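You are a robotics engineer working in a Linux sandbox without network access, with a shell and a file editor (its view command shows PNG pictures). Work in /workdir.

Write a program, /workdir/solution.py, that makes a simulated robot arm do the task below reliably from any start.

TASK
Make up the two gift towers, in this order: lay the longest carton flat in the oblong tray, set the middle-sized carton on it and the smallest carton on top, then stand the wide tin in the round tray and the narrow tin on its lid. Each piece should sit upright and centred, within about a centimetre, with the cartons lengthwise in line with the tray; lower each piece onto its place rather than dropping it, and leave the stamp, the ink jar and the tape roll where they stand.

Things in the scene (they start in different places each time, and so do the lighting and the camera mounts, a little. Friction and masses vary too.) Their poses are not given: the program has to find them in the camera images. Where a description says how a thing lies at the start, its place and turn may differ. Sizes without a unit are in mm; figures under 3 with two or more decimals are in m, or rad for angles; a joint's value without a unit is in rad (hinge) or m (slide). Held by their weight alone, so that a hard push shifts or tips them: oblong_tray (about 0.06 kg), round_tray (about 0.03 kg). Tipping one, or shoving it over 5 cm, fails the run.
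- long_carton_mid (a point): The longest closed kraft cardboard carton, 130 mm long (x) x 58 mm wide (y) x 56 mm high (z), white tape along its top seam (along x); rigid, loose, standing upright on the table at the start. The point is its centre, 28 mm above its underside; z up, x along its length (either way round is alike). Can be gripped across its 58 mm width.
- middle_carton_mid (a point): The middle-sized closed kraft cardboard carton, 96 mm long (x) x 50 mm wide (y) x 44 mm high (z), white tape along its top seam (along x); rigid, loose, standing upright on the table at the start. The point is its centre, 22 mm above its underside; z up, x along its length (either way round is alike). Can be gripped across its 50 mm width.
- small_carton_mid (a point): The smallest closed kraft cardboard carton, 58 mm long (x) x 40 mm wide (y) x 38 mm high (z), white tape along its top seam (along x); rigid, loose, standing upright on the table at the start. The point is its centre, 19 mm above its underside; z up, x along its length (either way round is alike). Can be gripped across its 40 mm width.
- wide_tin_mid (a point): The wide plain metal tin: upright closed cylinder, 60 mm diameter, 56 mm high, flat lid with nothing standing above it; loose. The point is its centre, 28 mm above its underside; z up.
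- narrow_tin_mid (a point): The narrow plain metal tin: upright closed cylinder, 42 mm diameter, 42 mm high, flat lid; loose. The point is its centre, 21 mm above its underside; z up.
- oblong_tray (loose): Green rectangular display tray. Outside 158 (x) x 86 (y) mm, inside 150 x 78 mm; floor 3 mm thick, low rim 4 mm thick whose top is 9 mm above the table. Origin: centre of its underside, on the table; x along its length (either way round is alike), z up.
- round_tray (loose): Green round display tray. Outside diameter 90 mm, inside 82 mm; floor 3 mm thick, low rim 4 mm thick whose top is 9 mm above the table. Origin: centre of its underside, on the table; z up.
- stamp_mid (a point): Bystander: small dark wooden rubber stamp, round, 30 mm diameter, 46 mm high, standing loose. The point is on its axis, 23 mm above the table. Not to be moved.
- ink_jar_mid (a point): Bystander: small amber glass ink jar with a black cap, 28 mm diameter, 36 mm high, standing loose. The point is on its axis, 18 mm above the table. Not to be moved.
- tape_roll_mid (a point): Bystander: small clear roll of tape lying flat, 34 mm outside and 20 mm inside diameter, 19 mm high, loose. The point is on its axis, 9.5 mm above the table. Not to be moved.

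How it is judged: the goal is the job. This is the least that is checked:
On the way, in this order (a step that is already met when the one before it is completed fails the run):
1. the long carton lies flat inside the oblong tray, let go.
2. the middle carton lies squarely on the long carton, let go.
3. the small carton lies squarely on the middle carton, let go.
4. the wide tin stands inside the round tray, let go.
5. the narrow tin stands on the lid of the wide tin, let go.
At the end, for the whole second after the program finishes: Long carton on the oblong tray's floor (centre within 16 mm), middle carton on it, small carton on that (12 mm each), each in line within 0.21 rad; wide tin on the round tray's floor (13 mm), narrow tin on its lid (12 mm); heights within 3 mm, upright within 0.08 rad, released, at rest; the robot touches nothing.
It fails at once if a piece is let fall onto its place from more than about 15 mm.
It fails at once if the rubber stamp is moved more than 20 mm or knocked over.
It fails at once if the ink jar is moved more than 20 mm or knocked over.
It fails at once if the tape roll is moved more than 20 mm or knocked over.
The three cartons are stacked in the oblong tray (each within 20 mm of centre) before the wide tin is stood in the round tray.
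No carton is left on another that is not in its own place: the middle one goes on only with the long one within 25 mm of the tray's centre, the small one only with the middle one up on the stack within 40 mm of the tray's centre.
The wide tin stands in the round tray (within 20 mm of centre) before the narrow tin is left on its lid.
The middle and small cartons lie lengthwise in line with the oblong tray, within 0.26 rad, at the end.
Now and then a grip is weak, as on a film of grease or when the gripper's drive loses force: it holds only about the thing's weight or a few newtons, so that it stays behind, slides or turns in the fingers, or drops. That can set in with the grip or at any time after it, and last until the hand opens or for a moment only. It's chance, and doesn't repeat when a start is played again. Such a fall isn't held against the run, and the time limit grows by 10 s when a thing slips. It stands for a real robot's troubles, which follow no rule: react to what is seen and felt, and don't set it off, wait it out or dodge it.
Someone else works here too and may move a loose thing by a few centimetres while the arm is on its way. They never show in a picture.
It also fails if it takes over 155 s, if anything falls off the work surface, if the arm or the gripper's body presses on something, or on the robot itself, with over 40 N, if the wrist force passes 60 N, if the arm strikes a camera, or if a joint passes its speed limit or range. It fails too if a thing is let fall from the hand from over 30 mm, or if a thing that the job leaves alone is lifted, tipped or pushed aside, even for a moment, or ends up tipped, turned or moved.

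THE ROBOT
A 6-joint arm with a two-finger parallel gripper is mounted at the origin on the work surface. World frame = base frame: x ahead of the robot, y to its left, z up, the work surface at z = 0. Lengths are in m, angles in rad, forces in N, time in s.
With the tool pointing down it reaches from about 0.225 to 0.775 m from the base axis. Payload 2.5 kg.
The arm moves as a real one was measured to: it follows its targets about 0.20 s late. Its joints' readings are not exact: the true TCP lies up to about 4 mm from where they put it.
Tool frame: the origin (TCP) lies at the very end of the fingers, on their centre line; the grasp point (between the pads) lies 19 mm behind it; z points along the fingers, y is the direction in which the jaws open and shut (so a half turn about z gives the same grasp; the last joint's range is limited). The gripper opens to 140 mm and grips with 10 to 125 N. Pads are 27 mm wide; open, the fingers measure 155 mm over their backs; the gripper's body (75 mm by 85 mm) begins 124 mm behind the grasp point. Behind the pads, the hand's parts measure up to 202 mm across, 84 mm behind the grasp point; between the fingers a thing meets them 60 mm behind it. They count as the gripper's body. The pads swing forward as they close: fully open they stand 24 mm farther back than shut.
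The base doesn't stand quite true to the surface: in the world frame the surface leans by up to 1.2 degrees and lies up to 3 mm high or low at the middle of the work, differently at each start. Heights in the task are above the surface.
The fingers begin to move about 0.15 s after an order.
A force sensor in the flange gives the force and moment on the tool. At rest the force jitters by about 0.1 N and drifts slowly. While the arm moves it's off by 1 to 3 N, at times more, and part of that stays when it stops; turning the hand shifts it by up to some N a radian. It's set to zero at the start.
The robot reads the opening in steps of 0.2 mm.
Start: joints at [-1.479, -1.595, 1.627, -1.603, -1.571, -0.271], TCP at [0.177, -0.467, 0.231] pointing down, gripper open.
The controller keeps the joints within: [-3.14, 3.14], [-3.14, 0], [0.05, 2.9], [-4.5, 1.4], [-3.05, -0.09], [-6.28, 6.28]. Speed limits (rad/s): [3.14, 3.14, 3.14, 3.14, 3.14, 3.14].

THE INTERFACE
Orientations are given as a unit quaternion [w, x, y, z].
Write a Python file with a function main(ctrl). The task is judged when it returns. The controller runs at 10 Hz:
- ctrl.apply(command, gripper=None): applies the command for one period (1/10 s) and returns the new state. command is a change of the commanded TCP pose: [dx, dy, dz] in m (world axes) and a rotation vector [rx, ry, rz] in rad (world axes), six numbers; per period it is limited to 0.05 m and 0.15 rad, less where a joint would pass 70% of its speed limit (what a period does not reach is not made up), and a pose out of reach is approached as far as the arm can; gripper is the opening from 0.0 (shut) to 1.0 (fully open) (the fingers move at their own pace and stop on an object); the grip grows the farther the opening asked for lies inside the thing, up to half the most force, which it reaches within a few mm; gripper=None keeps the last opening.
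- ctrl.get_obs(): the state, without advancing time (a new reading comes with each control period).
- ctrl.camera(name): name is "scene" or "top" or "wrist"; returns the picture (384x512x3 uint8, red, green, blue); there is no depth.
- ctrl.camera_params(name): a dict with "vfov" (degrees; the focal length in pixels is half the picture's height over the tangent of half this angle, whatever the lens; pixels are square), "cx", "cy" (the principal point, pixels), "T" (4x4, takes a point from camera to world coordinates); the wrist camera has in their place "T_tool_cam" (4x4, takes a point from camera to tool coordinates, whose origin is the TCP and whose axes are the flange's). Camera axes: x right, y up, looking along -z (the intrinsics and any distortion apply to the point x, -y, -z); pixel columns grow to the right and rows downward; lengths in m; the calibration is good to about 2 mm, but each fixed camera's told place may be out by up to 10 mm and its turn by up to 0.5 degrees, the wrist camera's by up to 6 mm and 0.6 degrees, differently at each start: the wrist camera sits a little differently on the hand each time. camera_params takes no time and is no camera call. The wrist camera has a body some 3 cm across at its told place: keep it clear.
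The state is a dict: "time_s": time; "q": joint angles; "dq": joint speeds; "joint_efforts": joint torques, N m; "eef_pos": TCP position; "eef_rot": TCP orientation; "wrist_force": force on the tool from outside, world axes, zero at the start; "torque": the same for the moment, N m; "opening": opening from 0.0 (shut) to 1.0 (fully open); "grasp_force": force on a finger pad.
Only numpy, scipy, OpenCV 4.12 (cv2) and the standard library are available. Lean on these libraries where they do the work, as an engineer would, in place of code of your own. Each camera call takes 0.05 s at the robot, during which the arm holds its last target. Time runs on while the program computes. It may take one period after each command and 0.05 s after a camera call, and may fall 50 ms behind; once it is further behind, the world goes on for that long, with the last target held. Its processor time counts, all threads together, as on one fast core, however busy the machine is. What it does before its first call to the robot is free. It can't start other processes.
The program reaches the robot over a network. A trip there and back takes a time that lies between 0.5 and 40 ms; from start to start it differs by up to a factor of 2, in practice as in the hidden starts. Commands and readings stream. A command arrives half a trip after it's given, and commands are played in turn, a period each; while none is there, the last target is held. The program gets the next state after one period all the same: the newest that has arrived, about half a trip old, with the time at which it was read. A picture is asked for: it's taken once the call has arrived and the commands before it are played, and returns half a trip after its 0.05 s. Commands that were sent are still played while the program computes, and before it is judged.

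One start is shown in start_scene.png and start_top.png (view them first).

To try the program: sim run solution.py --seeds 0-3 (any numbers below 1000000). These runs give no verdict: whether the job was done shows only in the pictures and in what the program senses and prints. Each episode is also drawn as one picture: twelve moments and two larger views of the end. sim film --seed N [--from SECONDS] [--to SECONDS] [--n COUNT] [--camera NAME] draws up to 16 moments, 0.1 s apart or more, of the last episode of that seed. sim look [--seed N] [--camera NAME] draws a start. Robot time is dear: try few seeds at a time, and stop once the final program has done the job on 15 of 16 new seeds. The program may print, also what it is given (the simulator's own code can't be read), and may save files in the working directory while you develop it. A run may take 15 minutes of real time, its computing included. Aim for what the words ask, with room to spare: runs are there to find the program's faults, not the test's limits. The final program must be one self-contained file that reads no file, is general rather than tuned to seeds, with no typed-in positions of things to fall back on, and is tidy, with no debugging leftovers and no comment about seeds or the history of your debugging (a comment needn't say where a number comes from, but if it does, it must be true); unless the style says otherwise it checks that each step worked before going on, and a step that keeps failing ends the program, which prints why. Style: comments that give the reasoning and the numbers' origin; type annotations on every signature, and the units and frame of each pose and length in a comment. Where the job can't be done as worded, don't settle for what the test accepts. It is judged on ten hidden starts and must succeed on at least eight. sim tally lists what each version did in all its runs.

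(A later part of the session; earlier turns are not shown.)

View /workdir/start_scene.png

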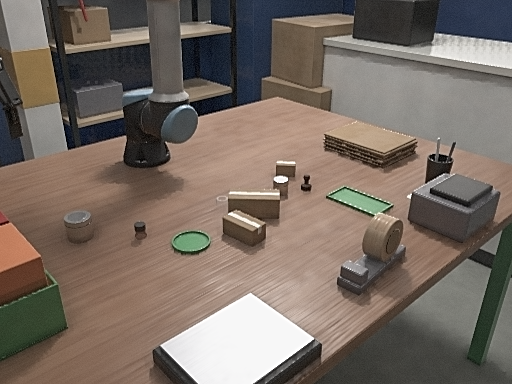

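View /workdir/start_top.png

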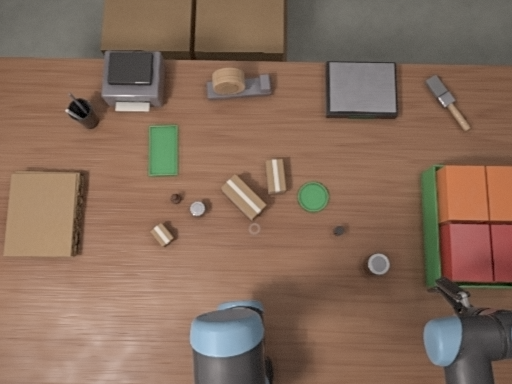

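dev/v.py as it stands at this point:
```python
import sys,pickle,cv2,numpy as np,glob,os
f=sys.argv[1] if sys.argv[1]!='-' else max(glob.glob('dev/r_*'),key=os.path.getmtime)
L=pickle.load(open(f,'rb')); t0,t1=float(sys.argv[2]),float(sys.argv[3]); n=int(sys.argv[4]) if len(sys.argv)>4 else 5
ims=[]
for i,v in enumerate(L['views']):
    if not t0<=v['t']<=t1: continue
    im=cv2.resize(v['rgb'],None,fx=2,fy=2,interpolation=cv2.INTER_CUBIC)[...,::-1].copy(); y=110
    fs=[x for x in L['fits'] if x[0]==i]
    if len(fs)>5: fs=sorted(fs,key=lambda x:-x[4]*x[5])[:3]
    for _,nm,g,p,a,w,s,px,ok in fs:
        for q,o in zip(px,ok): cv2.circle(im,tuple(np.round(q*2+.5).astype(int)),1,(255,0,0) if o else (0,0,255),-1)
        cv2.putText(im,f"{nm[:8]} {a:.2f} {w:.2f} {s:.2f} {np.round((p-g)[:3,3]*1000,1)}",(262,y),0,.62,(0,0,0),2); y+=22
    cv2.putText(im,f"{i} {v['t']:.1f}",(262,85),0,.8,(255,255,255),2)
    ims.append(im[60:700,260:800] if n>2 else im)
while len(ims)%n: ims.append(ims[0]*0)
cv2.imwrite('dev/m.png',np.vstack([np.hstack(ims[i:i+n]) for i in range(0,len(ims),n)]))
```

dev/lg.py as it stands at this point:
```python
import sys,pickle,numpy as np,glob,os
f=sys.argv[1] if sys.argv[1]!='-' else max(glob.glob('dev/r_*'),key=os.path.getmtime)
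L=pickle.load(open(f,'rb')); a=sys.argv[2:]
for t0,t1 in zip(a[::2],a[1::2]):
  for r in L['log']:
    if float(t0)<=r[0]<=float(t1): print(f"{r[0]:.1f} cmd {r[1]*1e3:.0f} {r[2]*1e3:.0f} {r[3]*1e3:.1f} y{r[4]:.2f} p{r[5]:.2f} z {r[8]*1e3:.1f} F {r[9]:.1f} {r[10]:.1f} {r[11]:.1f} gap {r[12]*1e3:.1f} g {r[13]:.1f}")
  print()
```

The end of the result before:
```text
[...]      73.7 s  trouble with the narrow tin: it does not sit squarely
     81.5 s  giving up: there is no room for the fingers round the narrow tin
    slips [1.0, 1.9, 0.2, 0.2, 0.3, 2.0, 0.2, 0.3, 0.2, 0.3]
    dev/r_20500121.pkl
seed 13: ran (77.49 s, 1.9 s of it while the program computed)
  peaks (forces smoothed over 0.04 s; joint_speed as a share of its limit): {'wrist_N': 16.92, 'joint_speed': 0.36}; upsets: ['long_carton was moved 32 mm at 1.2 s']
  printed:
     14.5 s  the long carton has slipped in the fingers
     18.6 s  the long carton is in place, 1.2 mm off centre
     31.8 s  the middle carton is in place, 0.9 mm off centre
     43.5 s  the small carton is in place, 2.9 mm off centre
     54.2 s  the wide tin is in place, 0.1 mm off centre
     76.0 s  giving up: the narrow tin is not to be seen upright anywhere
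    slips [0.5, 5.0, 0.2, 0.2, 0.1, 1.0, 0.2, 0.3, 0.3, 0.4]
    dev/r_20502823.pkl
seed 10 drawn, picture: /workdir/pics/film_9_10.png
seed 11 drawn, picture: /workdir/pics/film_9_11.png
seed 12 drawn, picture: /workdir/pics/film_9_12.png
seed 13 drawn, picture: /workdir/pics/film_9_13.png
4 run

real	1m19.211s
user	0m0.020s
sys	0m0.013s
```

```bash
cd /workdir; python3 dev/v.py dev/r_20500121.pkl 62 76 4; cp dev/m.png dev/z.png; python3 dev/v.py dev/r_20502823.pkl 10 19 3;  python3 dev/lg.py dev/r_20518988.pkl 21 27.5 56 63
```

View /workdir/dev/z.png

View /workdir/dev/m.png

```text
21.1 cmd 414 -328 48.5 y-2.02 p0.00 z 54.0 F 0.7 1.7 0.4 gap 72.0 g 0.0
21.2 cmd 414 -328 43.0 y-2.02 p0.00 z 52.4 F 1.0 1.4 0.5 gap 72.0 g 0.0
21.3 cmd 414 -328 37.5 y-2.02 p0.00 z 48.6 F 1.2 1.5 0.4 gap 72.0 g 0.0
21.4 cmd 414 -328 32.0 y-2.02 p0.00 z 43.7 F 0.8 1.5 0.2 gap 72.0 g 0.0
21.5 cmd 414 -328 26.5 y-2.02 p0.00 z 38.4 F 1.4 1.8 -0.1 gap 72.0 g 0.0
21.6 cmd 414 -328 21.0 y-2.02 p0.00 z 33.0 F 1.0 1.8 0.2 gap 72.0 g 0.0
21.7 cmd 414 -328 15.5 y-2.02 p0.00 z 27.5 F 1.0 2.1 -0.4 gap 72.0 g 0.0
21.8 cmd 414 -328 10.0 y-2.02 p0.00 z 22.1 F 1.0 1.6 -0.4 gap 72.0 g 0.0
21.9 cmd 414 -328 10.0 y-2.02 p0.00 z 16.6 F 0.9 1.0 0.2 gap 72.0 g 0.0
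22.0 cmd 414 -328 10.0 y-2.02 p0.00 z 12.7 F 0.9 1.5 -0.1 gap 72.0 g 0.0
22.1 cmd 414 -328 10.0 y-2.02 p0.00 z 11.0 F 1.0 1.4 0.4 gap 69.7 g 0.0
22.2 cmd 414 -328 10.0 y-2.02 p0.00 z 10.6 F 1.8 -0.5 4.5 gap 48.2 g 62.0
22.3 cmd 414 -328 10.0 y-2.02 p0.00 z 10.7 F -0.2 3.5 11.5 gap 48.2 g 62.4
22.5 cmd 414 -328 13.1 y-2.02 p0.00 z 10.3 F 1.4 1.0 0.9 gap 49.7 g 9.0
22.6 cmd 414 -328 19.3 y-2.02 p0.00 z 11.0 F 1.4 1.3 -1.0 gap 49.7 g 5.3
22.7 cmd 414 -328 28.6 y-2.02 p0.00 z 14.0 F 1.6 1.6 -1.3 gap 49.7 g 4.9
22.8 cmd 414 -328 34.8 y-2.02 p0.00 z 19.8 F 1.4 1.7 -1.0 gap 49.7 g 4.3
22.9 cmd 414 -328 38.0 y-2.02 p0.00 z 26.7 F 0.5 1.4 -0.1 gap 49.7 g 3.7
23.0 cmd 414 -328 38.0 y-2.02 p0.00 z 32.4 F 1.0 2.1 -0.2 gap 49.7 g 5.2
23.2 cmd 414 -328 38.0 y-2.02 p0.00 z 37.1 F 1.5 1.1 -0.5 gap 49.7 g 5.3
23.3 cmd 414 -328 38.0 y-2.02 p0.00 z 37.6 F 1.2 1.2 -0.9 gap 49.7 g 5.3
23.4 cmd 414 -328 38.0 y-2.02 p0.00 z 37.8 F 1.0 1.2 -1.0 gap 49.7 g 5.3
23.5 cmd 414 -328 38.0 y-2.02 p0.00 z 37.9 F 1.3 1.4 -0.6 gap 49.7 g 5.3
23.6 cmd 414 -328 38.0 y-2.02 p0.00 z 38.0 F 1.5 1.3 -0.8 gap 49.7 g 5.3
23.7 cmd 414 -328 37.0 y-2.02 p0.00 z 37.9 F 1.2 1.4 -0.5 gap 49.7 g 5.3
23.8 cmd 414 -328 36.0 y-2.02 p0.00 z 37.7 F 0.8 1.6 0.1 gap 49.7 g 5.4
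23.9 cmd 414 -328 35.1 y-2.02 p0.00 z 37.0 F 0.7 1.6 0.5 gap 49.7 g 5.5
24.0 cmd 414 -328 34.1 y-2.02 p0.00 z 36.2 F 0.6 1.7 0.5 gap 49.7 g 5.6
24.1 cmd 414 -328 33.1 y-2.02 p0.00 z 35.3 F 0.6 1.5 0.6 gap 49.7 g 5.8
24.2 cmd 414 -328 32.2 y-2.02 p0.00 z 34.4 F 1.0 1.6 0.7 gap 49.7 g 5.9
24.3 cmd 414 -328 31.2 y-2.02 p0.00 z 33.4 F 1.1 1.6 1.0 gap 49.7 g 6.0
24.4 cmd 414 -328 30.2 y-2.02 p0.00 z 32.3 F 0.7 1.6 0.8 gap 49.7 g 5.6
24.5 cmd 414 -328 29.2 y-2.02 p0.00 z 31.4 F 0.9 1.6 1.0 gap 49.7 g 5.3
24.6 cmd 414 -328 28.3 y-2.02 p0.00 z 30.5 F 0.8 1.8 0.9 gap 49.7 g 5.3
24.7 cmd 414 -328 27.3 y-2.02 p0.00 z 29.5 F 0.7 1.7 1.0 gap 49.7 g 5.3
24.8 cmd 414 -328 26.3 y-2.02 p0.00 z 28.5 F 0.9 1.9 1.2 gap 49.7 g 5.3
24.9 cmd 414 -328 25.4 y-2.02 p0.00 z 27.6 F 0.9 1.7 1.0 gap 49.7 g 5.3
25.0 cmd 414 -328 24.4 y-2.02 p0.00 z 26.6 F 0.8 1.9 0.7 gap 49.7 g 5.3
25.1 cmd 414 -328 23.4 y-2.02 p0.00 z 25.6 F 0.9 2.0 0.8 gap 49.7 g 5.3
25.2 cmd 414 -328 22.5 y-2.02 p0.00 z 24.6 F 0.5 2.2 0.6 gap 49.7 g 5.3
25.3 cmd 414 -328 21.5 y-2.02 p0.00 z 23.7 F 0.8 1.6 0.4 gap 49.7 g 5.3
25.4 cmd 414 -328 20.5 y-2.02 p0.00 z 22.7 F 0.9 1.5 0.9 gap 49.7 g 5.3
25.5 cmd 414 -328 19.6 y-2.02 p0.00 z 21.7 F 0.7 1.6 0.8 gap 49.7 g 5.3
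25.6 cmd 414 -328 18.6 y-2.02 p0.00 z 20.8 F 0.9 1.9 0.5 gap 49.7 g 5.3
25.7 cmd 414 -328 17.6 y-2.02 p0.00 z 19.8 F 0.6 1.7 0.5 gap 49.7 g 5.3
25.8 cmd 414 -328 16.7 y-2.02 p0.00 z 18.8 F 0.6 1.6 0.7 gap 49.7 g 5.3
25.9 cmd 414 -328 15.7 y-2.02 p0.00 z 17.8 F 0.6 1.8 0.7 gap 49.7 g 5.3
26.0 cmd 414 -328 14.7 y-2.02 p0.00 z 16.9 F 0.7 1.9 0.6 gap 49.7 g 5.3
26.1 cmd 414 -328 13.8 y-2.02 p0.00 z 15.9 F 0.5 2.2 0.8 gap 49.7 g 5.3
26.2 cmd 414 -328 12.8 y-2.02 p0.00 z 14.9 F 0.7 1.7 0.9 gap 49.7 g 5.3
26.3 cmd 414 -328 11.8 y-2.02 p0.00 z 14.0 F 0.4 1.7 0.7 gap 49.7 g 5.3
26.4 cmd 414 -328 10.9 y-2.02 p0.00 z 13.0 F 0.8 1.7 0.8 gap 49.7 g 5.3
26.5 cmd 414 -328 9.9 y-2.02 p0.00 z 12.1 F 0.5 1.7 0.7 gap 49.7 g 5.3
26.6 cmd 414 -328 8.9 y-2.02 p0.00 z 11.0 F 1.1 1.6 0.7 gap 49.7 g 5.3
26.7 cmd 414 -328 8.0 y-2.02 p0.00 z 10.1 F 1.0 1.8 0.6 gap 49.7 g 5.3
26.8 cmd 414 -328 8.0 y-2.02 p0.00 z 9.1 F 0.7 1.8 1.2 gap 49.7 g 5.3
26.9 cmd 414 -328 8.0 y-2.02 p0.00 z 8.4 F 0.4 1.9 0.4 gap 49.9 g 5.3
27.0 cmd 414 -328 8.0 y-2.02 p0.00 z 8.2 F 0.6 1.6 0.0 gap 52.1 g 0.0
27.1 cmd 414 -328 8.0 y-2.02 p0.00 z 8.1 F 0.9 1.7 0.0 gap 71.6 g 0.0
27.2 cmd 414 -328 8.0 y-2.02 p0.00 z 8.0 F 0.8 1.9 0.3 gap 72.0 g 0.0
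27.3 cmd 414 -328 12.5 y-2.02 p0.00 z 8.1 F 0.8 1.7 -0.3 gap 72.0 g 0.0
27.4 cmd 414 -328 21.7 y-2.02 p0.00 z 9.4 F 0.9 1.8 -0.4 gap 72.0 g 0.0
27.5 cmd 414 -328 35.5 y-2.02 p0.00 z 13.9 F 1.2 2.1 -0.4 gap 72.0 g 0.0

56.1 cmd 404 332 27.7 y0.26 p0.00 z 39.7 F 1.8 -2.9 0.7 gap 82.0 g 0.0
56.2 cmd 404 332 22.3 y0.26 p0.00 z 34.3 F 1.8 -3.0 0.4 gap 82.0 g 0.0
56.3 cmd 404 332 16.8 y0.26 p0.00 z 28.8 F 1.7 -3.0 -0.2 gap 82.0 g 0.0
56.4 cmd 404 332 16.8 y0.26 p0.00 z 23.4 F 2.2 -2.5 -0.5 gap 82.0 g 0.0
56.5 cmd 404 332 16.8 y0.26 p0.00 z 19.5 F 1.7 -3.0 0.2 gap 82.0 g 0.0
56.6 cmd 404 332 16.8 y0.26 p0.00 z 17.8 F 1.5 -2.8 -0.2 gap 79.6 g 0.0
56.7 cmd 404 332 16.8 y0.26 p0.00 z 17.4 F 5.6 -1.9 7.5 gap 57.7 g 63.2
56.8 cmd 404 332 16.8 y0.26 p0.00 z 17.6 F 0.1 -4.4 11.0 gap 57.7 g 63.6
57.0 cmd 404 332 19.9 y0.26 p0.00 z 17.6 F 0.7 -4.1 9.7 gap 57.7 g 63.6
57.1 cmd 404 332 26.1 y0.26 p0.00 z 17.9 F 1.4 -2.9 -2.3 gap 57.7 g 62.7
57.2 cmd 404 332 35.5 y0.26 p0.00 z 20.8 F 1.9 -2.8 -2.2 gap 57.7 g 62.7
57.3 cmd 404 332 41.7 y0.26 p0.00 z 26.5 F 1.7 -3.0 -1.8 gap 57.7 g 62.7
57.4 cmd 404 332 44.8 y0.26 p0.00 z 33.4 F 2.1 -3.0 -1.6 gap 57.7 g 62.7
57.5 cmd 404 332 44.8 y0.26 p0.00 z 39.1 F 1.7 -3.0 -1.4 gap 57.7 g 62.7
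57.6 cmd 403 328 47.6 y0.26 p0.00 z 43.8 F 2.0 -3.3 -1.5 gap 57.7 g 62.7
57.8 cmd 400 314 47.6 y0.25 p0.00 z 45.2 F 1.7 -1.9 -1.4 gap 57.7 g 62.7
57.9 cmd 396 293 47.6 y0.24 p0.00 z 46.6 F 1.3 -2.0 -1.4 gap 57.7 g 62.7
58.0 cmd 394 272 47.6 y0.23 p0.00 z 47.2 F 1.3 -2.2 -1.7 gap 57.7 g 62.7
58.0 cmd 393 251 47.6 y0.22 p0.00 z 47.6 F 1.2 -2.7 -1.4 gap 57.7 g 62.7
58.1 cmd 393 230 47.6 y0.21 p0.00 z 47.7 F 1.2 -2.4 -1.6 gap 57.7 g 62.7
58.2 cmd 394 208 47.6 y0.20 p0.00 z 47.8 F 1.3 -3.5 -1.3 gap 57.7 g 62.7
58.4 cmd 397 187 47.6 y0.19 p0.00 z 47.8 F 1.3 -3.1 -1.7 gap 57.7 g 62.7
58.5 cmd 400 166 47.6 y0.18 p0.00 z 47.7 F 1.3 -3.3 -1.3 gap 57.7 g 62.7
58.5 cmd 404 145 47.6 y0.17 p0.00 z 47.7 F 0.9 -3.2 -2.1 gap 57.7 g 62.7
58.6 cmd 409 125 47.6 y0.16 p0.00 z 47.6 F 0.9 -2.7 -1.3 gap 57.7 g 62.7
58.8 cmd 415 104 47.6 y0.15 p0.00 z 47.6 F 1.2 -2.7 -1.7 gap 57.7 g 62.7
58.9 cmd 422 84 47.6 y0.14 p0.00 z 47.6 F 0.8 -2.9 -2.4 gap 57.7 g 62.7
59.0 cmd 429 64 47.6 y0.13 p0.00 z 47.6 F 0.2 -2.9 -0.8 gap 57.7 g 62.7
59.0 cmd 436 44 47.6 y0.12 p0.00 z 47.5 F 0.4 -2.6 -1.6 gap 57.7 g 62.7
59.1 cmd 444 24 47.6 y0.11 p0.00 z 47.6 F 1.6 -2.9 -2.0 gap 57.7 g 62.7
59.2 cmd 452 4 47.6 y0.10 p0.00 z 47.6 F 0.9 -3.3 -1.8 gap 57.7 g 62.8
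59.4 cmd 460 -16 47.6 y0.09 p0.00 z 47.6 F 1.2 -2.6 -0.8 gap 59.5 g 12.9
59.5 cmd 468 -35 47.6 y0.08 p0.00 z 47.6 F 0.9 -2.5 -1.7 gap 57.1 g 68.7
59.5 cmd 475 -55 47.6 y0.07 p0.00 z 47.6 F 1.9 -2.2 -1.5 gap 57.1 g 68.7
59.6 cmd 483 -75 47.6 y0.06 p0.00 z 47.7 F 1.6 -2.3 -1.9 gap 57.1 g 68.7
59.8 cmd 491 -95 47.6 y0.05 p0.00 z 47.7 F 1.6 -2.9 -2.1 gap 57.1 g 68.7
59.9 cmd 498 -115 47.6 y0.04 p0.00 z 47.7 F 1.3 -3.0 -1.4 gap 57.1 g 68.7
60.0 cmd 505 -135 47.6 y0.03 p0.00 z 47.7 F 1.5 -2.5 -1.6 gap 57.1 g 68.7
60.0 cmd 511 -155 47.6 y0.02 p0.00 z 47.7 F 1.5 -2.3 -0.7 gap 57.1 g 68.7
60.1 cmd 516 -176 47.6 y0.01 p0.00 z 47.7 F 1.1 -1.9 -1.3 gap 57.1 g 68.7
60.2 cmd 520 -190 47.6 y0.00 p0.00 z 47.7 F 1.3 -2.4 -1.1 gap 57.1 g 68.7
60.4 cmd 520 -192 42.6 y0.00 p0.00 z 47.6 F 2.0 -3.5 -1.4 gap 57.1 g 68.7
60.5 cmd 520 -192 42.6 y0.00 p0.00 z 46.1 F 1.1 -3.6 -1.3 gap 57.1 g 68.7
60.5 cmd 520 -192 42.6 y0.00 p0.00 z 44.1 F 1.2 -3.0 -1.3 gap 57.1 g 68.7
60.6 cmd 520 -192 42.6 y0.00 p0.00 z 43.1 F 0.9 -2.9 -1.6 gap 57.1 g 68.7
60.8 cmd 520 -192 42.6 y0.00 p0.00 z 42.7 F 0.9 -2.7 -1.5 gap 57.1 g 68.7
60.9 cmd 521 -192 45.9 y0.00 p0.01 z 42.6 F 0.9 -2.6 -1.8 gap 57.1 g 68.7
61.0 cmd 521 -192 49.2 y0.00 p0.01 z 43.5 F 1.0 -2.7 -2.0 gap 57.1 g 68.7
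61.1 cmd 521 -192 45.5 y0.00 p0.01 z 45.7 F 0.8 -2.5 -1.4 gap 57.1 g 68.8
61.2 cmd 521 -192 41.7 y0.00 p0.01 z 46.6 F 1.1 -2.8 -1.3 gap 57.1 g 68.9
61.3 cmd 521 -192 38.0 y0.00 p0.01 z 44.9 F 1.5 -2.8 -1.1 gap 57.1 g 68.9
61.4 cmd 521 -192 34.2 y0.00 p0.01 z 41.9 F 1.0 -2.8 -1.1 gap 57.1 g 68.9
61.5 cmd 521 -192 34.2 y0.00 p0.01 z 38.4 F 0.8 -2.9 -1.7 gap 57.1 g 68.9
61.6 cmd 521 -192 33.3 y0.00 p0.01 z 35.9 F 0.5 -2.9 -1.7 gap 57.1 g 68.9
61.7 cmd 521 -192 32.3 y0.00 p0.01 z 34.5 F 0.8 -3.2 -1.4 gap 57.1 g 68.9
61.8 cmd 521 -192 31.4 y0.00 p0.01 z 33.4 F 1.1 -2.8 -1.5 gap 57.1 g 68.9
61.9 cmd 521 -192 30.4 y0.00 p0.01 z 32.4 F 1.3 -3.1 -1.4 gap 57.1 g 68.9
62.0 cmd 521 -192 29.5 y0.00 p0.01 z 31.5 F 1.0 -2.7 -1.2 gap 57.1 g 68.9
62.1 cmd 521 -192 28.5 y0.00 p0.01 z 30.5 F 0.9 -2.9 -1.3 gap 57.1 g 68.9
62.2 cmd 521 -192 27.6 y0.00 p0.01 z 29.6 F 0.9 -2.9 -1.3 gap 57.1 g 68.9
62.3 cmd 521 -192 26.6 y0.00 p0.01 z 28.6 F 0.9 -2.6 -1.6 gap 57.1 g 68.9
62.4 cmd 521 -192 25.7 y0.00 p0.01 z 27.6 F 0.8 -2.8 -1.4 gap 57.1 g 68.9
62.5 cmd 521 -192 24.8 y0.00 p0.01 z 27.3 F -0.0 -1.2 11.7 gap 57.1 g 70.1
62.6 cmd 521 -192 27.8 y0.00 p0.01 z 27.1 F -0.6 -0.9 20.1 gap 57.3 g 70.8
62.7 cmd 521 -192 27.8 y0.00 p0.01 z 27.4 F 1.2 -3.6 8.8 gap 57.1 g 69.8
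62.8 cmd 521 -192 27.8 y0.00 p0.01 z 27.5 F 1.2 -2.6 -1.0 gap 59.5 g 12.5
62.9 cmd 521 -192 27.8 y0.00 p0.01 z 27.6 F 1.3 -2.9 -0.1 gap 73.8 g 0.0
```

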